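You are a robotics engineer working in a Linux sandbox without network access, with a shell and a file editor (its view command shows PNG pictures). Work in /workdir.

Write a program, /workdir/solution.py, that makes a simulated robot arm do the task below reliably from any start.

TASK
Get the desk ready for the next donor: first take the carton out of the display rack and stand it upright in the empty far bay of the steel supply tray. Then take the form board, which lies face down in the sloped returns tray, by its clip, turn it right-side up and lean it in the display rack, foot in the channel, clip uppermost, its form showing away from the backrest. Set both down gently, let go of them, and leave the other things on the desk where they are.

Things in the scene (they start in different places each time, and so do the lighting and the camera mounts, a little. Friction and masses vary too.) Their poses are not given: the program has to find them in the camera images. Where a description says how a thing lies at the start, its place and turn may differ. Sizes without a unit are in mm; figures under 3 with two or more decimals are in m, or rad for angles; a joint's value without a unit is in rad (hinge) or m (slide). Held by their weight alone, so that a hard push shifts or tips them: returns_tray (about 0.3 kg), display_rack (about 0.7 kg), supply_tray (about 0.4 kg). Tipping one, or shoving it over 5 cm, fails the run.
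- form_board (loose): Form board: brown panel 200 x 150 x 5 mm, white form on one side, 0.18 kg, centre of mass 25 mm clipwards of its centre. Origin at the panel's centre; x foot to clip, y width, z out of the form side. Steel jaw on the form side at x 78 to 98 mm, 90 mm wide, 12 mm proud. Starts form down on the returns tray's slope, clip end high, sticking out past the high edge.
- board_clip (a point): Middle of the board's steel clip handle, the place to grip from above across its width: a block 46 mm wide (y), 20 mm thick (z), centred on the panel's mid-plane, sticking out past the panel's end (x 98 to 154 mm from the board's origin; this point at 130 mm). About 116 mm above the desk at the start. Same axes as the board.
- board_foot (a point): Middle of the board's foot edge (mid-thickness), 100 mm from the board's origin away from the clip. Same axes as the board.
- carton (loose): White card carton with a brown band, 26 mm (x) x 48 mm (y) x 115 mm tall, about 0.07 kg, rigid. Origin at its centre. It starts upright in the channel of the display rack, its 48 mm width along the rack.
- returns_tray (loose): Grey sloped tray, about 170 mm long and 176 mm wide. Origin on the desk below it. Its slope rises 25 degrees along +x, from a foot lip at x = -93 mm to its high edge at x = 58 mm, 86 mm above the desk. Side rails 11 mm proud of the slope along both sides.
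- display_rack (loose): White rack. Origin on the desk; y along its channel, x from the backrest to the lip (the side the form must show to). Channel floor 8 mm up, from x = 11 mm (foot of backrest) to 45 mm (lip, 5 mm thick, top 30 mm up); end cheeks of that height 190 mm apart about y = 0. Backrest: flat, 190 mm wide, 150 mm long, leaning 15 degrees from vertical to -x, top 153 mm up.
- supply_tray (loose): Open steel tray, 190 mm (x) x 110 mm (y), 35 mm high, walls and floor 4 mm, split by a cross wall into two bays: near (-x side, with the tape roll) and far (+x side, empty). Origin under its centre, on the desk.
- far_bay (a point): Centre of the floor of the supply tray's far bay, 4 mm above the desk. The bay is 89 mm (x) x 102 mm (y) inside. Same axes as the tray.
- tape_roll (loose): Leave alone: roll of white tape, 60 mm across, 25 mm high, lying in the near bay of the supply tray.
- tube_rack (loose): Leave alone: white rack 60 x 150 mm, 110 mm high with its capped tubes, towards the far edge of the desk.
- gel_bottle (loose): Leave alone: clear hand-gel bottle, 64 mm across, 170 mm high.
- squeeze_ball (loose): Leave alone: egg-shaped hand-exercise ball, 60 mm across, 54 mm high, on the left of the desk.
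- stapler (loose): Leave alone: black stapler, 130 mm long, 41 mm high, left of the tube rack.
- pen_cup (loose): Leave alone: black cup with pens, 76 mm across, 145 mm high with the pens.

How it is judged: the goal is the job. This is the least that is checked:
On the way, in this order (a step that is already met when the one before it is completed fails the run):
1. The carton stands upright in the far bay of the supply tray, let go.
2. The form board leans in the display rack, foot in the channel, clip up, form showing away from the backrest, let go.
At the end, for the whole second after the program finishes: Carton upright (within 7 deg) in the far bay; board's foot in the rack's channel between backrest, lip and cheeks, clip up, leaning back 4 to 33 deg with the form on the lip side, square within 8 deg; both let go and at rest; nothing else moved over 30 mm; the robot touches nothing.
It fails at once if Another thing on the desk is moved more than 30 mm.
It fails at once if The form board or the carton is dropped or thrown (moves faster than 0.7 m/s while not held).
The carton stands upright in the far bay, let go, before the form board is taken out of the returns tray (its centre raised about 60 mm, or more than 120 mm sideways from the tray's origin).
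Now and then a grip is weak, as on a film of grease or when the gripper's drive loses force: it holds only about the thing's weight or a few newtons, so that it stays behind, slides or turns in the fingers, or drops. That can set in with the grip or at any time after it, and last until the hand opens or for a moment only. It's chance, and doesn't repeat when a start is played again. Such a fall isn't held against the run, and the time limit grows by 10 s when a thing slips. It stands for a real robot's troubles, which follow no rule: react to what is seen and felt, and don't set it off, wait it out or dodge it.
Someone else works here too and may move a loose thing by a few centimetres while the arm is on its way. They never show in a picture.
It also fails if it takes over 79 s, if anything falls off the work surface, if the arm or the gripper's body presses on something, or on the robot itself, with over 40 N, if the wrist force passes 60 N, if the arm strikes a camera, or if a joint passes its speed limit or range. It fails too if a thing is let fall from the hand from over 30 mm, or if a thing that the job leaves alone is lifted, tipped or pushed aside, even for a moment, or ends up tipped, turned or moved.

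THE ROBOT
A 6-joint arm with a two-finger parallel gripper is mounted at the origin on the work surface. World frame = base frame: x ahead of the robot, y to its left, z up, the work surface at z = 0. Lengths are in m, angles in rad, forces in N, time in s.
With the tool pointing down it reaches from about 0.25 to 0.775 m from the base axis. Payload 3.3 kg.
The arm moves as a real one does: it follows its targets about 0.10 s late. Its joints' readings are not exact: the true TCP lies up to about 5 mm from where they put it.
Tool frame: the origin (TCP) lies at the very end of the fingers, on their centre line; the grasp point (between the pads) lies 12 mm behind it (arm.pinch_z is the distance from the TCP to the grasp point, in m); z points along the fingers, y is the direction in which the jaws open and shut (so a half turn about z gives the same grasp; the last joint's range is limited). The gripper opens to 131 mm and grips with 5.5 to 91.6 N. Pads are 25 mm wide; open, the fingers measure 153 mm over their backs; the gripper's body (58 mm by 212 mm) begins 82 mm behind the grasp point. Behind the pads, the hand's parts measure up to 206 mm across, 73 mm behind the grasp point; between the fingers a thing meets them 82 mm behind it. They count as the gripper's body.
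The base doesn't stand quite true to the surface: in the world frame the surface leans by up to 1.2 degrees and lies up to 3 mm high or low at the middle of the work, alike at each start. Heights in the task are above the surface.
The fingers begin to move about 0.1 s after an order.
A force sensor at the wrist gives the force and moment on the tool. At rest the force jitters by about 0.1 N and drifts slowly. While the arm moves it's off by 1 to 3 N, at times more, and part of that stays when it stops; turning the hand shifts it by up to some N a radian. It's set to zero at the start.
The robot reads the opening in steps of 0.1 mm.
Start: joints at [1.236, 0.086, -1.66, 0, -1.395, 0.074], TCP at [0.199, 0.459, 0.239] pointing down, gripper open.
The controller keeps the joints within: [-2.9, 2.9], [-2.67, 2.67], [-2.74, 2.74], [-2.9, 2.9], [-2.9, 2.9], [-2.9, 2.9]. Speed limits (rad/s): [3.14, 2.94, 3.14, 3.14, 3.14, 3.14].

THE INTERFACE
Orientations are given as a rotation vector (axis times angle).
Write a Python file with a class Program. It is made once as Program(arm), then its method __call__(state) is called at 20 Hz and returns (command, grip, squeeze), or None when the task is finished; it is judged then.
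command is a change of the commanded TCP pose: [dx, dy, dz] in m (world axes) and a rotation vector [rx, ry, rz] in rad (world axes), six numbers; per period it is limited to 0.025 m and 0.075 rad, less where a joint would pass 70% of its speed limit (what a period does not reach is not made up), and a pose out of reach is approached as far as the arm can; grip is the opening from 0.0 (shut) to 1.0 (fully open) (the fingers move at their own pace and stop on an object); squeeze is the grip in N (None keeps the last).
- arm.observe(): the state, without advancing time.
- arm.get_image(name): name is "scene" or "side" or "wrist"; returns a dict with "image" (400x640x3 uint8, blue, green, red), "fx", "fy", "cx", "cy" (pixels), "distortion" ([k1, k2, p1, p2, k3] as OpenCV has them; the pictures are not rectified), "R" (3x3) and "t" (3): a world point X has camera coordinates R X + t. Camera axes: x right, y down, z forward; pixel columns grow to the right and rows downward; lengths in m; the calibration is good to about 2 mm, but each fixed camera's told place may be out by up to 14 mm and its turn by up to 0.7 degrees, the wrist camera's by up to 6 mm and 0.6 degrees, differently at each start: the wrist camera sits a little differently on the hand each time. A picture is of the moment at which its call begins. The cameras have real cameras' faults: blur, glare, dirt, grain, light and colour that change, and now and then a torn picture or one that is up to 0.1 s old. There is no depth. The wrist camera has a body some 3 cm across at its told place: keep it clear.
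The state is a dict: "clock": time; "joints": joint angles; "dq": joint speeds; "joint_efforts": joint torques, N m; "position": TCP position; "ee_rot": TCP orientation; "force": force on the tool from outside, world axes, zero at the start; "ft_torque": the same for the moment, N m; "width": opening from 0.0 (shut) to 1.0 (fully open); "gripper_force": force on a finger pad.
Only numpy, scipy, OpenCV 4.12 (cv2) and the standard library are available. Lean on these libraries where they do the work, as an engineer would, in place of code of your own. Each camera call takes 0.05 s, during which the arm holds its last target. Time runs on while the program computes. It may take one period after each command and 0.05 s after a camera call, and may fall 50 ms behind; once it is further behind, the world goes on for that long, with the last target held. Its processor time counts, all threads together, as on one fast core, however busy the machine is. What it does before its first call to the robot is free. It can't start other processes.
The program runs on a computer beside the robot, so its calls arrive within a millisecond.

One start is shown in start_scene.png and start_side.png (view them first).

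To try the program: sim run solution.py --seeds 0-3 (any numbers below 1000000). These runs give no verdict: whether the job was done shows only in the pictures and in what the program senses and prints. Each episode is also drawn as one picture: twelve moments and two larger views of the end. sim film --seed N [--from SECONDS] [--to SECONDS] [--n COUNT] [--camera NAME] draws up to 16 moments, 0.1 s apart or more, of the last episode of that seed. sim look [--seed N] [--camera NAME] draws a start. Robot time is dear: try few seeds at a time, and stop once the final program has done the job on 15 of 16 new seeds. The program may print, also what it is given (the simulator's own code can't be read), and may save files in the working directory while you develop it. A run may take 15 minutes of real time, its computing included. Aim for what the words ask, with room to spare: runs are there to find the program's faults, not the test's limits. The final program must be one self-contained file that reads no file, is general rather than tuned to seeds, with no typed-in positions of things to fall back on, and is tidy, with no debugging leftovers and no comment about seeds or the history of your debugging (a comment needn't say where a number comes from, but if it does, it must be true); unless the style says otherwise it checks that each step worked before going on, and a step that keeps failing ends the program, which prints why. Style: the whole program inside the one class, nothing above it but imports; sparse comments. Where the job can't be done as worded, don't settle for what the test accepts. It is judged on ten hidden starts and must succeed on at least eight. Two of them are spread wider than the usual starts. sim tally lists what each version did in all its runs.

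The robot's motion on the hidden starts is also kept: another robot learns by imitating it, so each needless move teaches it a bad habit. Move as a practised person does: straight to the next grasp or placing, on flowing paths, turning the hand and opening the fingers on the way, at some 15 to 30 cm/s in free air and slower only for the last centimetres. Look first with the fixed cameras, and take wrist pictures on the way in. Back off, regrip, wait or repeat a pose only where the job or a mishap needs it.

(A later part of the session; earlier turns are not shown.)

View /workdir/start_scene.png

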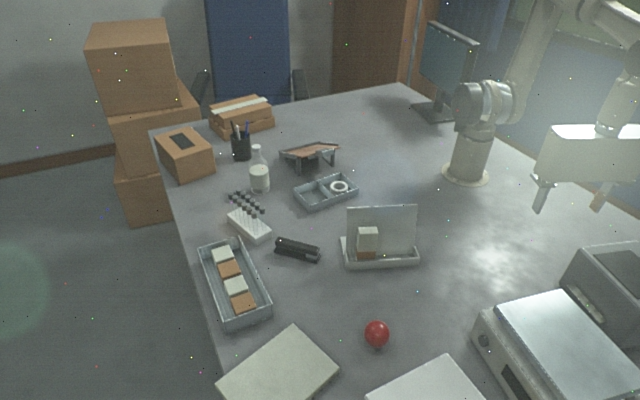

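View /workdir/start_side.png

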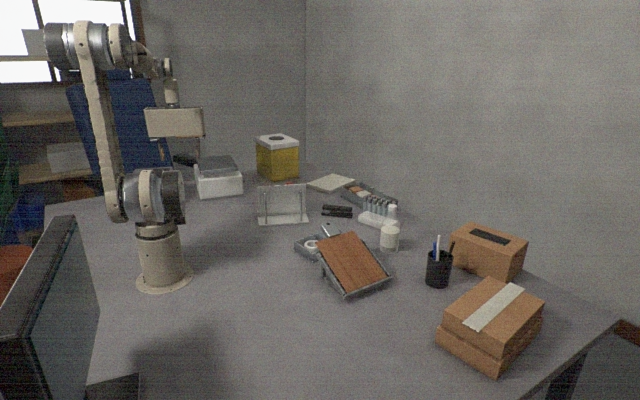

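```bash
cd /workdir; cat > dev/head.py <<'E'
from itertools import product
from types import SimpleNamespace

import cv2
import numpy as np
from scipy.spatial.transform import Rotation


class Program:
    """Stands the carton in the supply tray, then leans the form board in the display rack.

    Things are found by matching their shapes to edges and colours; one Kalman filter holds
    their poses and the cameras' mounting errors. Poses are 4x4 matrices. The carton and the
    board have their origin at the grip, z towards their top and y along their width.
    """

    CAMERAS = ("scene", "side", "wrist")
    TRACKED = ("rack", "tray", "returns", "carton", "board")
    BYSTANDERS = ("bottle", "cup", "tubes", "stapler", "ball")
    PERIOD = 0.05
    OPENING = 0.131
    DESK_PLANE = np.array([0.0, 0.0, 0.0])  # z = a x + b y + c
    UP = np.array([0.0, 0.0, 1.0])

E
cat > dev/vision.py <<'E'
    # ---------------------------------------------------------------- geometry

    @staticmethod
    def pose(p=(0, 0, 0), rotvec=(0, 0, 0)):
        T = np.eye(4)
        T[:3, :3] = cv2.Rodrigues(np.array(rotvec, float))[0]
        T[:3, 3] = p
        return T

    def nudged(self, T, shift=(0, 0, 0), rotvec=(0, 0, 0)):
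        """T shifted, and turned about its own origin, in its parent's axes."""
        out = self.pose(rotvec=rotvec) @ T
        out[:3, 3] = T[:3, 3] + shift
        return out

    @staticmethod
    def apply(T, points):
        return points @ T[:3, :3].T + T[:3, 3]

    @staticmethod
    def gap(A, B):
        cos = (np.trace(A[:3, :3].T @ B[:3, :3]) - 1) / 2
        return np.linalg.norm(A[:3, 3] - B[:3, 3]), np.arccos(np.clip(cos, -1, 1))

    @staticmethod
    def spread(reach, step):
        n = round(reach / step)
        return np.arange(-n, n + 1) * step

    @staticmethod
    def grid(xs, ys, zs=(0.0,)):
        return np.stack(np.meshgrid(xs, ys, zs), -1).reshape(-1, 3)

    def desk_height(self, p):
        return p[..., :2] @ self.DESK_PLANE[:2] + self.DESK_PLANE[2]

    def level(self, yaw=0.0):
        a, b, _ = self.DESK_PLANE
        return self.pose(rotvec=(b, -a, 0)) @ self.pose(rotvec=(0, 0, yaw))

    # ---------------------------------------------------------------- shapes

    def shape(self, boxes=(), lines=(), drums=(), tints=(), spacing=10):
        """Boxes are (x0, x1, y0, y1, z0, z1[, frame]), drums (radius, z0, z1), all in mm.

        A tint is (points, weight of brownness there, weight of brightness there).
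        """
        frames, halves, segments = [], [], []
        for box in boxes:
            span = np.reshape(box[:6], (3, 2)) / 1000
            frame = (box[6] if len(box) > 6 else np.eye(4)) @ self.pose(span.mean(1))
            half = np.ptp(span, axis=1) / 2
            frames.append(frame)
            halves.append(half)
            for axis, s, t in product(range(3), (-1, 1), (-1, 1)):
                ends = np.roll([[-1, s, t], [1, s, t]], axis, 1) * half
                probes = np.roll(self.grid([0], [-5e-5, 5e-5], [-5e-5, 5e-5]), axis, 1)
                segments.append((*self.apply(frame, ends), probes @ frame[:3, :3].T, None))
        shape = SimpleNamespace(frames=np.reshape(frames, (-1, 4, 4)),
                                halves=np.reshape(halves, (-1, 3)))
        segments += [(*np.divide(line, 1000), None, None) for line in lines]
        turns = np.linspace(0, 2 * np.pi, 17)
        ring = np.c_[np.cos(turns), np.sin(turns), 0 * turns]
        for (r, z0, z1), i in product(np.divide(drums, 1000), range(16)):
            a, b = r * ring[i], r * ring[i + 1]
            segments.append((a + z1 * self.UP, b + z1 * self.UP, None, None))
            segments.append((a + z0 * self.UP, a + z1 * self.UP, None, ring[i]))
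        rows = []
        for a, b, probes, normal in segments:
            n = round(np.linalg.norm(b - a) * 1000 / spacing - 0.1)
            if n == 0:
                continue
            points = a + np.outer(np.arange(n) + 0.5, b - a) / n
            if probes is not None:  # no edge shows where two boxes join flush
                inside = self.distance((points[:, None] + probes).reshape(-1, 3), shape) < 0
                points = points[inside.reshape(-1, 4).sum(1) % 2 == 1]
            rows += [np.r_[p, (b - a) / n, (0, 0, 0) if normal is None else normal] for p in points]
        shape.points, shape.steps, shape.normals = np.hsplit(np.array(rows), 3)
        rows = [np.r_[p / 1000, brown, bright] for points, brown, bright in tints for p in points]
        shape.spots, shape.tints = np.hsplit(np.reshape(rows, (-1, 5)), [3])
        return shape

    def build_shapes(self):
        grid, span, sides = self.grid, np.linspace, (-1, 1)
        back = self.pose((0.011, 0, 0.008), (0, -np.radians(15), 0))
        slope = self.pose((0.058, 0, 0.086), (0, -np.radians(25), 0))
        ring = np.array([(np.cos(a), np.sin(a), 0) for a in span(0, 2 * np.pi, 12, False)])
        band = np.r_[grid([-13.5, 13.5], span(-18, 18, 4), [-76, -66, -56]),
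                     grid([-7, 7], [-24.5, 24.5], [-76, -66, -56])]
        self.shapes = {
            "rack": self.shape(
                [(-50, 50, -100, 100, 0, 8), (45, 50, -100, 100, 8, 30),
                 (-6, 0, -95, 95, 0, 150, back)] + [(5, 45, 95 * s, 100 * s, 8, 30) for s in sides],
                [[(-38, y, 8), (-31, y, 130)] for y in (-73, -67, 67, 73)]),
            "tray": self.shape(
                [(-95, 95, -55, 55, 0, 4)] + [(-95, 95, 51 * s, 55 * s, 4, 35) for s in sides]
                + [(x - 2, x + 2, -51, 51, 4, 35) for x in (-93, 0, 93)]),
            "returns": self.shape(
                [(-167, 0, -88, 88, -5, 0, slope), (-172, -167, -88, 88, -5, 16, slope)]
                + [(-167, 0, 84 * s, 88 * s, 0, 11, slope) for s in sides], spacing=14),
            "carton": self.shape(
                [(-13, 13, -24, 24, -100, 15), (-13.3, 13.3, -24.3, 24.3, -81, -51)],
                tints=[(band, 1, 0), (band + (0, 0, 33), -1, 0)], spacing=5),
            "board": self.shape(
                [(-2.5, 2.5, -75, 75, -230, -30), (-10, 10, -23, 23, -32, 24),
                 (2.5, 14.5, -45, 45, -52, -32)],
                tints=[(grid([-3], span(-68, 68, 6), span(-222, -38, 7)), 1, 0),
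                       (grid([-3], [-85, 85], span(-222, -38, 6)), -1, 0),
                       (grid([-3], span(-68, 68, 5), [-240, -20]), -1, 0)], spacing=7),
            "tape": self.shape(drums=[(30, 15, 25), (19, 25, 25)],
                               tints=[(ring * 25 + (0, 0, 25), 0, 1), (ring * 7 + (0, 0, 25), 0, -1)]),
            "bottle": self.shape(
                drums=[(29, 8, 85), (13, 150, 170)], spacing=7,
                tints=[(grid([-12, 12], [-12, 12], [30, 55, 80]), 0, 1),
                       (grid([0], [0], [155, 160, 165, 170]), 0, 1)]),
            "cup": self.shape(drums=[(38, 0, 95)],
                              tints=[(grid([-20, 20], [-20, 20], [15, 45, 75]), 0, -1)]),
            "tubes": self.shape(
                [(-30, 30, -75, 75, 0, 30)],
                tints=[(grid([-22, 22], span(-65, 65, 6), [31]), 0, 1),
                       (grid([-13, 13], span(-56, 56, 5), [104]), 0, -1)]),
            "stapler": self.shape([(-65, 65, -18, 18, 0, 38)],
                                  tints=[(grid(span(-55, 55, 6), [-8, 8], [39]), 0, -1)]),
            "ball": self.shape(drums=[(29, 17, 35)], tints=[(ring * 15 + (0, 0, 27), -1, 0)]),
            "fingers": self.shape(lines=[
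                np.multiply(line, (1, s, 1)) for s in sides for line in (
                    [(12.5, 65.5, 0), (-12.5, 65.5, 0)], [(-12.5, 65.5, 0), (-12.5, 65.5, -30)],
                    [(12.5, 67.5, -3), (12.5, 67.5, -48)], [(12.5, 71, -3), (12.5, 76.5, -75)],
                    [(29, 0, -116), (29, 40, -116)])], spacing=3),
        }
        hulls = {"tape": (27, 27, 25), "bottle": (30, 30, 170), "cup": (38, 38, 145),
                 "tubes": (30, 75, 110), "stapler": (65, 20, 41), "ball": (28, 28, 54)}
        self.solids = {name: self.shapes[name] for name in self.TRACKED}
        self.solids.update({name: self.shape([(-x, x, -y, y, 0, z)], spacing=40)
                            for name, (x, y, z) in hulls.items()})
        self.palm = self.shape([(-29, 29, -106, 106, -165, -94), (-16, 16, -103, 103, -94, -85),
                                (-40, 40, -40, 40, -380, -200), (55, 92, -25, 11, -203, -187)],
                               spacing=35)
        self.finger = self.shape([(-12.5, 12.5, -5, 5, -85, 0)], spacing=15)
        self.board_in_returns = self.pose((0.1145, 0, 0.1155), (0, np.radians(65), 0))

    def hand_parts(self, tool, width):
        return [(self.palm, tool)] + [(self.finger, tool @ self.pose((0, s * (width / 2 + 0.005), 0)))
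                                      for s in (-1, 1)]

    @staticmethod
    def merged(parts):
        return SimpleNamespace(frames=np.concatenate([T @ shape.frames for shape, T in parts]),
                               halves=np.concatenate([shape.halves for shape, _ in parts]))

    @staticmethod
    def in_boxes(points, solid):
        """Coordinates of the points in each box, indexed (box, axis, point)."""
        inverse = np.linalg.inv(solid.frames)
        return inverse[:, :3, :3] @ points.T + inverse[:, :3, 3:]

    def distance(self, points, solid):
        d = np.abs(self.in_boxes(points, solid)) - solid.halves[..., None]
        return (np.sqrt((np.maximum(d, 0) ** 2).sum(1)) + np.minimum(d.max(1), 0)).min(0)

    def in_sight(self, points, eye, solid, margin=-0.0004):
        start = self.in_boxes(points, solid)
        rate = 1 / (self.in_boxes(eye[None], solid) - start + 1e-12)
        middle, half = -start * rate, (solid.halves[..., None] + margin) * np.abs(rate)
        enter, leave = (middle - half).max(1), (middle + half).min(1)
        return ~((enter < leave) & (leave > 0) & (enter < 0.9)).any(0)

    def outline(self, shape, T, eye):
        """The edge points and tinted spots of a shape at T that face the eye, in the world."""
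        eye = (eye - T[:3, 3]) @ T[:3, :3]
        seen = self.in_sight(np.r_[shape.points, shape.spots], eye, shape)
        edge, spot = np.split(seen, [len(shape.points)])
        edge &= np.abs(shape.normals @ eye) < 0.2 * np.hypot(*eye[:2]) + 1e-9
        return (self.apply(T, shape.points[edge]), shape.steps[edge] @ T[:3, :3].T,
                self.apply(T, shape.spots[spot]), shape.tints[spot])

    # ---------------------------------------------------------------- pictures

    def develop(self, camera, shots, width):
        """Turns pictures of one camera into maps of colour and of edge direction."""
        shot = shots[-1]
        K = np.array([[shot["fx"], 0, shot["cx"]], [0, shot["fy"], shot["cy"]], [0, 0, 1]])
        if camera not in self.rectifiers:
            self.rectifiers[camera] = cv2.initUndistortRectifyMap(
                K, np.array(shot["distortion"]), None, K, shot["image"].shape[1::-1], cv2.CV_16SC2)
        image = sum(s["image"].astype(np.float32) for s in shots) / len(shots) + 10
        image = cv2.remap(image, *self.rectifiers[camera], cv2.INTER_LINEAR,
                          borderMode=cv2.BORDER_REPLICATE)
        image = cv2.log(cv2.GaussianBlur(image, (5, 5), 1.0 if camera == "wrist" else 0.7))
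        sample = image[100:280:5, 100:540:5].reshape(-1, 3)
        grey = sample[np.ptp(sample, axis=1) <= np.quantile(np.ptp(sample, axis=1), 0.6)]
        cast = np.median(grey - grey[:, 1:2], 0) + np.median(grey[:, 1])
        b, g, r = (plane - c for plane, c in zip(cv2.split(image), cast))
        bright, warm = (b + 2 * g + r) / 4, cv2.GaussianBlur(r - b, (3, 3), 0.7) * 0.7
        brown = np.clip(6 * np.minimum(r - g, g - b) - 0.2, 0, 1)
        brown -= np.clip(4 * (r - 2 * g + b - 0.4), 0, 1.5)  # red counts against brown
        (ax, ay), (bx, by) = ([cv2.Sobel(plane, -1, i, 1 - i, scale=1 / 8) for i in (1, 0)]
                              for plane in (bright, warm))
        xx, yy, xy = ax * ax + bx * bx, ay * ay + by * by, ax * ay + bx * by
        energy = xx + yy
        noise = float(np.median(energy[100:280:3, 100:540:3]))
        scale = 0.6 * energy + 0.4 * cv2.blur(energy, (7, 7)) + 4 * noise + 3e-5
        told = np.eye(4)
        told[:3, :3], told[:3, 3] = shot["R"], shot["t"]
        view = SimpleNamespace(camera=camera, K=K, told=np.linalg.inv(told), width=width,
                               tool=self.tool, noise=noise, planes=cv2.merge([bright, warm]),
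                               colour=cv2.merge([brown, np.clip(bright, -1, 0.4)]), blurred={},
                               edges=cv2.merge([(yy - xx) / scale, -2 * xy / scale]))
        if camera == "wrist":
            if self.mount is None:
                self.mount = np.linalg.inv(self.tool) @ view.told
            else:
                view.tool = view.told @ np.linalg.inv(self.mount)
                self.blank_hand(view)
        for plane in (view.edges, view.colour):
            plane[[0, -1]] = plane[:, [0, -1]] = 0
        return view

    def blank_hand(self, view):
        hand = self.merged(self.hand_parts(view.tool, view.width))
        P, _ = self.projection(view)
        for frame, half in zip(hand.frames, hand.halves):
            corners = self.apply(P, self.apply(frame, self.grid(*[(-1, 1)] * 3) * (half + 0.001)))
            if corners[:, 2].min() > 0.02:
                hull = cv2.convexHull(np.int32(corners[:, :2] / corners[:, 2:]))
                for plane in (view.edges, view.colour):
                    cv2.fillConvexPoly(plane, hull, (0, 0))

    def projection(self, view):
        T = view.told @ self.poses[view.camera]
        return view.K @ np.linalg.inv(T)[:3], T[:3, 3]

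    # ---------------------------------------------------------------- search

    def scores(self, name, views, poses, shifts, grain, count=70):
        """How well a thing matches the views at each pose and shift, to within about `grain`."""
        total = np.zeros((len(poses), len(shifts)), np.float32)
        middle = shifts.mean(0)
        for view in views:
            P, eye = self.projection(view)
            pixels = view.K[0, 0] * grain / np.linalg.norm(poses[0][:3, 3] + middle - eye)
            blur = min(max(round(pixels * 0.8), 1), 10) / 2
            if blur not in view.blurred:
                size = 2 * int(2 * blur) + 1
                view.blurred[blur] = cv2.GaussianBlur(view.edges, (size, size), blur)
            offset = np.float32(shifts @ P[:, :3].T).T[:, :, None]

            def sample(plane, points):
                x, y, z = np.float32(self.apply(P, points)).T[:, None] + offset
                z = np.maximum(z, 0.01)
                u, v = x / z, y / z
                return cv2.remap(plane, u, v, cv2.INTER_LINEAR), u, v

            for i, T in enumerate(poses):
                points, steps, spots, tints = self.outline(self.shapes[name], T, eye - middle)
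                if not len(points):
                    continue
                stride = len(points) // count + 1
                found, u, v = sample(view.blurred[blur], points[::stride])
                dx, dy, dz = np.float32(steps[::stride] @ P[:, :3].T).T
                du, dv = dx - u * dz, dy - v * dz
                length = np.sqrt(du * du + dv * dv) + 1e-6
                along = (found[..., 0] * (du * du - dv * dv) + found[..., 1] * 2 * du * dv) / length
                total[i] += along.sum(1) / length.sum(1) * max(1, blur / 1.5) ** 0.5
                if len(spots):
                    found = sample(view.colour, spots)[0]
                    total[i] += 0.6 * np.einsum("hnc,nc->h", found, np.float32(tints)) / len(spots)
        return total / len(views)

    def search_near(self, name, views, T, reach, turn, grain=0.008, axis=UP):
        """Best pose among slides across and turns about an axis, coarse to fine."""
        centre = self.shapes[name].points.mean(0) * (name != self.held)
        radius = np.linalg.norm(np.cross((self.shapes[name].points - centre) @ T[:3, :3].T, axis),
                                axis=1).max()
        across = np.linalg.svd(axis[None])[2]
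        while True:
            steps = self.spread(reach, grain)
            shifts = self.grid([0], steps, steps) @ across
            poses = [self.nudged(T @ self.pose(centre), rotvec=axis * a) @ self.pose(-centre)
                     for a in self.spread(turn, grain / radius)]
            scores = self.scores(name, views, poses, shifts, grain, 70 if len(steps) > 5 else 200)
            i, j = np.unravel_index(scores.argmax(), scores.shape)
            T = self.nudged(poses[i], shifts[j])
            if grain < 0.003:
                return float(scores[i, j]), T
            reach, turn, grain = grain, min(turn, 0.5 * grain / radius), grain / 2

    def search_desk(self, name, views, poses, places, grain=0.016, keep=4):
        """The best few (score, pose) of a thing set in any of the poses on any of the places."""
        places = places + np.outer(self.desk_height(places), self.UP)
        scores = self.scores(name, views, poses, places, grain, 50)
        best, found = scores.max(0), []
        for _ in range(keep):
            j = best.argmax()
            T = self.nudged(poses[scores[:, j].argmax()], places[j])
            found.append(self.search_near(name, views, T, grain, 0.15 * (len(poses) > 1)))
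            best[np.linalg.norm(places - places[j], axis=1) < 2 * grain] = -np.inf
        return sorted(found, key=lambda f: -f[0])

    # ---------------------------------------------------------------- filter

    def slot(self, name):
        i = 6 * (self.CAMERAS + self.TRACKED).index(name)
        return slice(i, i + 6)

    def believe(self, name, T, sigma):
        """Sets a pose and its uncertainty (shift, then turn), forgetting what was known of it."""
        k = self.slot(name)
        self.poses[name] = T
        self.covariance[k] = self.covariance[:, k] = 0
        self.covariance[k, k] = np.diag(np.square(sigma))

    def where(self, name, tool=None):
        if name in (self.held, "fingers"):
            return (self.tool if tool is None else tool) @ self.poses[name]
        return self.poses[name]

    def measure_edges(self, name, view):
        """For each visible edge point: nearby picture edges, their strengths, and its Jacobian."""
        P, eye = self.projection(view)
        T = self.where(name, view.tool)
        points, steps, _, _ = self.outline(self.shapes[name], T, eye)
        h = self.apply(P, points)
        uv = h[:, :2] / h[:, 2:]
        seen = (h[:, 2] > 0.03) & (uv > 8).all(1) & (uv + 8 < view.planes.shape[1::-1]).all(1)
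        if name != "fingers":
            others = [(self.shapes[n], self.where(n, view.tool))
                      for n in self.TRACKED if n in self.poses]
            seen &= self.in_sight(points, eye, self.merged(others), -0.001)
            seen &= self.in_sight(points, eye, self.merged(self.hand_parts(view.tool, view.width)),
                                  0.002)
        if seen.sum() < 8:
            return None
        points, uv, depth = points[seen], uv[seen], h[seen, 2]
        flow = (P[:2, :3] - uv[:, :, None] * P[2, :3]) / depth[:, None, None]
        tangent = np.einsum("nij,nj->ni", flow, steps[seen])
        length = np.linalg.norm(tangent, axis=1) + 1e-9
        normal = tangent[:, ::-1] * (1, -1) / length[:, None]
        ticks = self.spread(8, 0.5)
        line = uv[:, None] + ticks[:, None] * normal[:, None]
        profile = sum(cv2.remap(view.planes, np.float32(line + k * tangent[:, None]), None,
                                cv2.INTER_LINEAR, borderMode=cv2.BORDER_REPLICATE)
                      for k in (-0.33, 0, 0.33)) / 3
        slope = np.linalg.norm(profile[:, 2:] - profile[:, :-2], axis=2)
        left, mid, right = slope[:, :-2], slope[:, 1:-1], slope[:, 2:]
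        strength = ((mid > left) & (mid >= right)) * mid ** 2 / (mid ** 2 + 4 * view.noise + 3e-5)
        strength *= np.sqrt(mid / (mid.max(1, keepdims=True) + 1e-9))
        offsets = ticks[2:-2] + 0.25 * (right - left) / np.maximum(2 * mid - left - right, 1e-6)
        top = np.argsort(-strength, axis=1)[:, :4]

        pull = np.einsum("ni,nij->nj", normal, flow)
        J = np.zeros((len(points), len(self.covariance)))
        R = view.told[:3, :3]
        J[:, self.slot(view.camera)] = -np.c_[pull @ R, np.cross(points - eye, pull) @ R]
        if name != "fingers":
            R = view.tool[:3, :3] if name == self.held else np.eye(3)
            J[:, self.slot(name)] = np.c_[pull @ R, np.cross(points - T[:3, 3], pull) @ R]
        return SimpleNamespace(offsets=np.take_along_axis(offsets, top, 1), J=J,
                               strength=np.take_along_axis(strength, top, 1),
                               weight=np.minimum(length / 5, 1))

    def support(self, name, views):
        """The share of a thing's visible edges that the pictures confirm, and how much is visible."""
        hits = amount = 0.0
        for m in filter(None, (self.measure_edges(name, view) for view in views)):
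            hits += m.weight @ np.minimum(2 * (m.strength * (np.abs(m.offsets) < 1.5)).max(1), 1)
            amount += m.weight.sum()
        return hits / max(amount, 1), amount

    def fit(self, names, views, windows=(3.0, 2.2, 1.6, 1.2, 1.0, 1.0)):
        """Kalman update of things and cameras, with edges assigned softly in a shrinking window."""
        groups = []
        for view in views:
            parts = list(filter(None, (self.measure_edges(name, view) for name in names)))
            if parts:
                groups.append((view, *(np.concatenate([getattr(m, key) for m in parts])
                                       for key in ("offsets", "strength", "weight", "J"))))
        if not groups:
            return
        prior = np.linalg.inv(self.covariance)
        change, jitters = np.zeros(len(prior)), np.zeros((len(groups), 6))
        for window in windows:
            information, drive, own = prior.copy(), np.zeros(len(prior)), []
            for (view, offsets, strength, weight, J), jitter in zip(groups, jitters):
                k = self.slot(view.camera)
                miss = offsets - (J @ change + J[:, k] @ jitter)[:, None]
                odds = strength * np.exp(-0.5 * (miss / window) ** 2)
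                odds *= (weight / (odds.sum(1) + 0.15) / self.EDGE_NOISE ** 2)[:, None]
                H, g = (J.T * odds.sum(1)) @ J, J.T @ (odds * offsets).sum(1)
                # Each picture has a small pose error of its own, which is marginalised out.
                spread = np.linalg.inv(H[k, k] + np.diag(self.PICTURE_JITTER ** -2))
                information += H - H[:, k] @ spread @ H[k]
                drive += g - H[:, k] @ spread @ g[k]
                own.append((spread @ g[k], spread @ H[k]))
            change = np.linalg.solve(information, drive)
            jitters = [a - B @ change for a, B in own]
        self.covariance = np.linalg.inv((information + information.T) / 2)
        for name in self.CAMERAS + self.TRACKED:
            if name in self.poses:
                self.poses[name] = self.nudged(self.poses[name], *change[self.slot(name)].reshape(2, 3))

    # ---------------------------------------------------------------- first look

    def calibrate_wrist(self, view):
        """Finds how the wrist camera sits on the hand from where it sees the open fingers."""
        steps = self.spread(0.007, 0.001)
        shifts = self.grid(steps, steps, self.spread(0.006, 0.0015)) @ self.tool[:3, :3].T
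        best = shifts[self.scores("fingers", [view], [self.tool], shifts, 0.002, 200).argmax()]
        self.poses["wrist"] = self.pose(-best @ view.told[:3, :3])
        self.fit(["fingers"], [view])

    def survey(self, views):
        places = self.grid(np.arange(0.2, 0.86, 0.016), np.arange(-0.52, 0.53, 0.016))
        near = places[np.abs(np.hypot(*places.T[:2]) - 0.52) < 0.26]

        def find(name, places, turn, base=np.eye(4), **options):
            poses = [self.level(yaw) @ base for yaw in np.arange(0, turn + 1e-6, np.pi / 14)]
            return self.search_desk(name, views, poses, places, **options)[0]

        def clear_of(places, name, radius):
            return places[np.linalg.norm((places - self.poses[name][:3, 3])[:, :2], axis=1) > radius]

        self.dbg = {}
        s, T = find("board", near, 6.2, self.board_in_returns); self.dbg["board"] = s
        self.believe("board", T, self.STANDING)
        self.believe("returns", T @ np.linalg.inv(self.board_in_returns), self.STANDING)
        self.fit(["board"], views)
        self.believe("returns", self.poses["board"] @ np.linalg.inv(self.board_in_returns), self.STANDING)
        near = clear_of(near, "returns", 0.12)
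        for name, turn in (("rack", 6.2), ("tray", 3.1)):
            s, T = find(name, near, turn); self.dbg[name] = s
            self.believe(name, T, self.STANDING)
            self.fit([name], views)
            near = clear_of(near, name, 0.1)
        self.fit(["board", "rack", "tray", "returns"], views)

        rack, tray = self.poses["rack"], self.poses["tray"]
        T = rack @ self.pose((0.028, 0, 0.108))
        shifts = np.outer(self.spread(0.072, 0.002), rack[:3, 1])
        scores = self.scores("carton", views[:1], [T], shifts, 0.003, 200); self.dbg["carton"] = scores.max()
        self.believe("carton", self.nudged(T, shifts[scores.argmax()]), self.STANDING)

        steps = self.spread(0.016, 0.004)
        bays = self.apply(tray, self.grid(np.r_[steps - 0.046, steps + 0.046], steps)) * (1, 1, 0)
        self.dbg["tape"], self.poses["tape"] = find("tape", bays, 0, self.pose((0, 0, 0.004)), grain=0.004, keep=1)
        if (self.poses["tape"] - tray)[:3, 3] @ tray[:3, 0] > 0:
            self.poses["tray"] = tray @ self.pose(rotvec=(0, 0, np.pi))

        for name, radius in (("returns", 0.12), ("rack", 0.09), ("tray", 0.09)):
            places = clear_of(places, name, radius)
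        for name, turn in (("ball", 0), ("cup", 0), ("stapler", 3.1), ("tubes", 3.1), ("bottle", 0)):
            self.dbg[name], self.poses[name] = find(name, places, turn, keep=2)
            places = clear_of(places, name, 0.06)
E
cat > dev/init0.py <<'E'
    EDGE_NOISE = 2.0
    PICTURE_JITTER = np.array([0.0007] * 3 + [0.001] * 3)
    STANDING = (0.015, 0.015, 0.005, 0.015, 0.015, 0.1)

    def __init__(self, arm):
        cv2.setNumThreads(1)
        self.build_shapes()
        self.rectifiers, self.mount, self.held = {}, None, None
        self.poses = {"fingers": np.eye(4)}
        self.covariance = np.eye(48)
        for c in self.CAMERAS:
            self.believe(c, np.eye(4), [0.003 if c == "wrist" else 0.007] * 3 + [0.006] * 3)
E
cat > dev/tools.py <<'E'
import pickle,numpy as np,cv2,time,sys
np.set_printoptions(precision=4,suppress=True,linewidth=200)
def load(parts=('head','init0','vision')):
    g={};exec(compile(''.join(open(f'/workdir/dev/{p}.py').read() for p in parts),'prog','exec'),g);return g['Program']
def draw(p,v,shot,names,k=2,crop=None):
    im=cv2.remap(shot['image'],*p.rectifiers[v.camera],cv2.INTER_LINEAR);im=cv2.resize(im,None,fx=k,fy=k,interpolation=cv2.INTER_CUBIC)
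    P,eye=p.projection(v)
    for i,n in enumerate(names):
        if n not in p.poses: continue
        pts=p.outline(p.shapes[n],p.where(n,v.tool),eye)[0];h=p.apply(P,pts);h=h[h[:,2]>.02];uv=(h[:,:2]/h[:,2:]+.5)*k-.5
        for q in uv:
            if abs(q).max()<1e4: cv2.circle(im,tuple(int(x) for x in np.round(q*4)),4,[(0,0,255),(0,200,0),(255,0,0),(255,0,255),(255,255,0),(0,255,255)][i%6],-1,cv2.LINE_AA,2)
    if crop: x,y,w,h=[int(c*k) for c in crop];im=im[y:y+h,x:x+w]
    return im
def mont(I,n,f):
    I=list(I)+[I[0]*0]*(-len(I)%n);cv2.imwrite(f,np.vstack([np.hstack(I[i:i+n]) for i in range(0,len(I),n)]))
def desc(T):
    return '(%.1f %.1f %.1f|%.1f)'%(*T[:3,3]*1000,np.degrees(np.arctan2(-T[0,1],T[1,1])))
E
cat > dev/t1.py <<'E'
from tools import *
Pr=load();A=[];B=[];C=[]
for s in range(16):
    d=pickle.load(open(f'data/s{s}.pkl','rb'));p=Pr(None);p.tool=p.pose(d['state']['position'],d['state']['ee_rot'])
    t=time.process_time()
    V=[p.develop(n,d[n][:2],.131) for n in p.CAMERAS];t1=time.process_time()
    p.calibrate_wrist(V[2]);t2=time.process_time();p.survey(V[:2]);t3=time.process_time()
    print(s,'%.3f %.3f %.2f'%(t1-t,t2-t1,t3-t2),*[n+desc(p.poses[n]) for n in('rack','tray','returns')],' '.join('%s %.2f'%kv for kv in p.dbg.items()),[round(float(p.support(n,V[:2])[0]),2) for n in p.TRACKED])
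    print('    ',p.poses['wrist'][:3,3]*1000,cv2.Rodrigues(p.poses['wrist'][:3,:3])[0].ravel()*57.3,p.support('fingers',V[2:]))
    N=p.TRACKED+p.BYSTANDERS+('tape',)
    A.append(draw(p,V[0],d['scene'][0],N,1.5,(200,90,320,260)));B.append(draw(p,V[1],d['side'][0],N,1.5,(180,130,320,200)));C.append(draw(p,V[2],d['wrist'][0],['fingers'],2,(100,200,480,130)))
mont(A,4,'m1.png');mont(B,4,'m2.png');mont(C[:12],2,'m3.png')
E
python3 dev/t1.py
```

View /workdir/m1.png

View /workdir/m3.png

```text
0 0.048 0.011 1.39 rack(369.7 216.0 -0.0|74.6) tray(460.1 -44.7 -1.3|-8.8) returns(371.5 -302.7 0.7|46.3) board 0.85 rack 0.46 tray 0.34 carton 0.62 tape 0.86 ball 1.41 cup 0.96 stapler 0.85 tubes 0.57 bottle 0.52 [0.86, 0.83, 0.87, 0.81, 0.96]
     [-2.695  -1.8301 -8.6364] [0.0559 0.1996 0.332 ] (np.float64(0.6003741819551606), np.float64(113.8281482918657))
1 0.083 0.013 1.37 rack(403.3 -203.8 -0.7|68.8) tray(464.5 12.9 -1.3|5.0) returns(557.7 243.4 -3.9|62.5) board 0.83 rack 0.66 tray 0.45 carton 0.62 tape 0.64 ball 0.39 cup 0.96 stapler 0.64 tubes 0.59 bottle 0.58 [0.88, 0.89, 0.91, 0.73, 0.91]
     [ 3.5255 -3.8299  3.9589] [-0.0676  0.0442  0.0741] (np.float64(0.70763511510274), np.float64(121.44399390375308))
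2 0.047 0.012 1.44 rack(573.3 344.9 0.5|62.6) tray(565.5 -72.1 0.0|-1.5) returns(585.5 -266.9 -1.3|83.4) board 0.89 rack 0.57 tray 0.32 carton 0.81 tape 0.86 ball 0.89 cup 0.94 stapler 1.03 tubes 0.64 bottle 0.60 [0.85, 0.87, 0.87, 0.92, 0.93]
     [-4.5195 -0.2312 -5.4513] [ 0.1976 -0.121  -0.2631] (np.float64(0.5686812583515016), np.float64(115.01046394201481))
3 0.048 0.014 1.37 rack(532.9 -382.9 1.2|62.3) tray(596.4 93.3 -0.1|-6.7) returns(373.9 306.9 -1.6|93.8) board 0.92 rack 0.54 tray 0.47 carton 0.68 tape 0.87 ball 1.48 cup 1.10 stapler 0.97 tubes 0.57 bottle 0.52 [0.89, 0.86, 0.95, 0.88, 0.94]
     [-0.8351  1.1459 -6.974 ] [-0.0229  0.1499  0.1937] (np.float64(0.6375702872270643), np.float64(113.57145763766071))
4 0.048 0.013 1.29 rack(402.6 287.8 -0.0|64.0) tray(582.1 20.9 -2.8|11.1) returns(461.6 -347.6 0.9|49.8) board 0.79 rack 0.50 tray 0.34 carton 0.66 tape 0.97 ball 1.45 cup 0.96 stapler 1.01 tubes 0.66 bottle 0.46 [0.88, 0.71, 0.87, 0.75, 0.95]
     [-0.7996  7.7064 -0.0522] [0.5041 0.033  0.1583] (np.float64(0.602837058183938), np.float64(115.09406808574536))
5 0.043 0.014 1.31 rack(564.7 -329.1 1.5|62.1) tray(549.0 95.0 -0.2|1.5) returns(380.6 298.1 2.1|83.1) board 0.76 rack 0.54 tray 0.47 carton 0.58 tape 0.95 ball 1.31 cup 1.23 stapler 1.00 tubes 0.70 bottle 0.33 [0.83, 0.88, 0.85, 0.95, 0.89]
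     [-1.8082  3.4669  2.5135] [-0.0297 -0.042  -0.1477] (np.float64(0.5740023967156699), np.float64(117.89395070047038))
6 0.040 0.011 1.29 rack(552.3 327.4 -0.7|67.8) tray(494.4 -55.8 -0.2|1.0) returns(466.2 -295.3 0.8|85.3) board 0.83 rack 0.68 tray 0.49 carton 0.66 tape 0.91 ball 0.71 cup 1.09 stapler 1.07 tubes 0.62 bottle 0.68 [0.88, 0.88, 0.91, 0.82, 0.94]
     [-2.2881  0.2345 -5.9545] [0.0381 0.1028 0.1796] (np.float64(0.6143317568146357), np.float64(114.4878594307568))
7 0.037 0.012 1.28 rack(486.2 -388.5 0.5|77.8) tray(487.7 -20.9 0.3|-5.1) returns(473.4 304.4 1.4|73.5) board 0.90 rack 0.44 tray 0.63 carton 0.53 tape 0.91 ball 0.82 cup 1.00 stapler 1.03 tubes 0.68 bottle 0.54 [0.86, 0.87, 0.9, 0.81, 0.94]
     [ 0.5156 -1.4097  5.2771] [0.1109 0.0984 0.0679] (np.float64(0.5916159126510624), np.float64(121.34200839297503))
8 0.040 0.013 1.28 rack(517.1 282.2 -3.3|67.9) tray(450.7 191.3 -3.4|156.1) returns(452.5 -368.2 0.7|55.9) board 0.81 rack 0.55 tray 0.28 carton 0.67 tape 0.29 ball 0.67 cup 1.01 stapler 0.74 tubes 0.54 bottle 0.46 [0.86, 0.71, 0.88, 0.84, 0.89]
     [ 1.784  -0.0509 -8.4039] [ 0.083   0.0609 -0.1669] (np.float64(0.5592639729800276), np.float64(113.31039397900713))
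9 0.047 0.010 1.31 rack(405.6 -257.5 -1.0|79.6) tray(642.6 -3.7 -3.2|-3.5) returns(549.4 207.7 0.2|77.3) board 0.91 rack 0.45 tray 0.38 carton 0.67 tape 1.00 ball 0.47 cup 1.16 stapler 1.00 tubes 0.65 bottle 0.62 [0.84, 0.91, 0.91, 0.9, 0.94]
     [-2.7411  0.8217 -6.9231] [-0.0879  0.0697  0.0761] (np.float64(0.7251018571901356), np.float64(113.70216988075576))
10 0.049 0.014 1.50 rack(588.2 310.5 -1.0|77.7) tray(655.4 -18.1 0.4|-5.0) returns(521.4 -319.7 -0.0|53.1) board 0.96 rack 0.53 tray 0.55 carton 0.80 tape 0.98 ball 0.87 cup 0.97 stapler 1.03 tubes 0.68 bottle 0.62 [0.87, 0.94, 0.92, 0.87, 0.98]
     [ 2.94   -3.5156 -0.1104] [0.0354 0.1309 0.0644] (np.float64(0.6408697112032745), np.float64(119.09017969692644))
11 0.039 0.012 1.41 rack(488.2 147.2 -1.6|61.4) tray(460.3 -421.2 -3.2|-30.8) returns(530.5 -286.3 4.4|59.0) board 0.83 rack 0.56 tray 0.28 carton 0.82 tape 0.13 ball 0.92 cup 1.12 stapler 0.75 tubes 0.63 bottle 0.46 [0.87, 0.32, 0.86, 0.99, 0.96]
     [-2.1635 -5.1463  0.9013] [-0.0149 -0.1615 -0.3034] (np.float64(0.6601782887282988), np.float64(120.27060859416379))
12 0.043 0.013 1.41 rack(524.8 -267.7 2.0|62.9) tray(469.9 62.5 0.5|0.6) returns(476.2 311.9 -2.1|53.1) board 0.78 rack 0.57 tray 0.40 carton 0.65 tape 0.76 ball 1.15 cup 1.18 stapler 0.92 tubes 0.58 bottle 0.41 [0.87, 0.85, 0.82, 0.97, 0.7]
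     [-0.0481  2.5329 -5.5856] [ 0.0513  0.1272 -0.02  ] (np.float64(0.6716209043787507), np.float64(113.83558654836506))
13 0.039 0.013 1.41 rack(452.1 -341.0 0.1|60.2) tray(543.5 -124.9 -2.5|-5.1) returns(478.4 188.4 1.3|56.9) board 1.03 rack 0.51 tray 0.41 carton 0.48 tape 0.81 ball 0.70 cup 1.15 stapler 0.99 tubes 0.77 bottle 0.56 [0.88, 0.87, 0.92, 0.87, 0.97]
     [-3.1735  0.3296 -6.5002] [-0.0671  0.0944  0.0768] (np.float64(0.6820257277856165), np.float64(114.11042279628467))
14 0.046 0.012 1.43 rack(382.3 -380.3 0.7|76.1) tray(650.2 79.0 -3.9|-0.2) returns(393.2 349.9 -1.1|77.2) board 0.85 rack 0.35 tray 0.41 carton 0.52 tape 0.89 ball 1.39 cup 1.19 stapler 1.04 tubes 0.64 bottle 0.51 [0.8, 0.92, 0.92, 0.92, 0.92]
     [-2.4454 -0.8609 -7.9316] [0.093  0.0143 0.0057] (np.float64(0.5294258775822912), np.float64(113.85700036453342))
15 0.046 0.014 1.35 rack(485.8 188.0 -3.4|66.8) tray(678.7 120.0 0.5|-11.0) returns(459.5 -173.8 -1.9|87.8) board 0.79 rack 0.53 tray 0.29 carton 0.48 tape 0.32 ball 0.96 cup 0.93 stapler 0.82 tubes 0.80 bottle 0.53 [0.91, 0.53, 0.88, 0.8, 0.94]
     [ 5.0129  1.6517 -6.7001] [0.09   0.1285 0.1095] (np.float64(0.5927838756955975), np.float64(113.59886499377534))
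```

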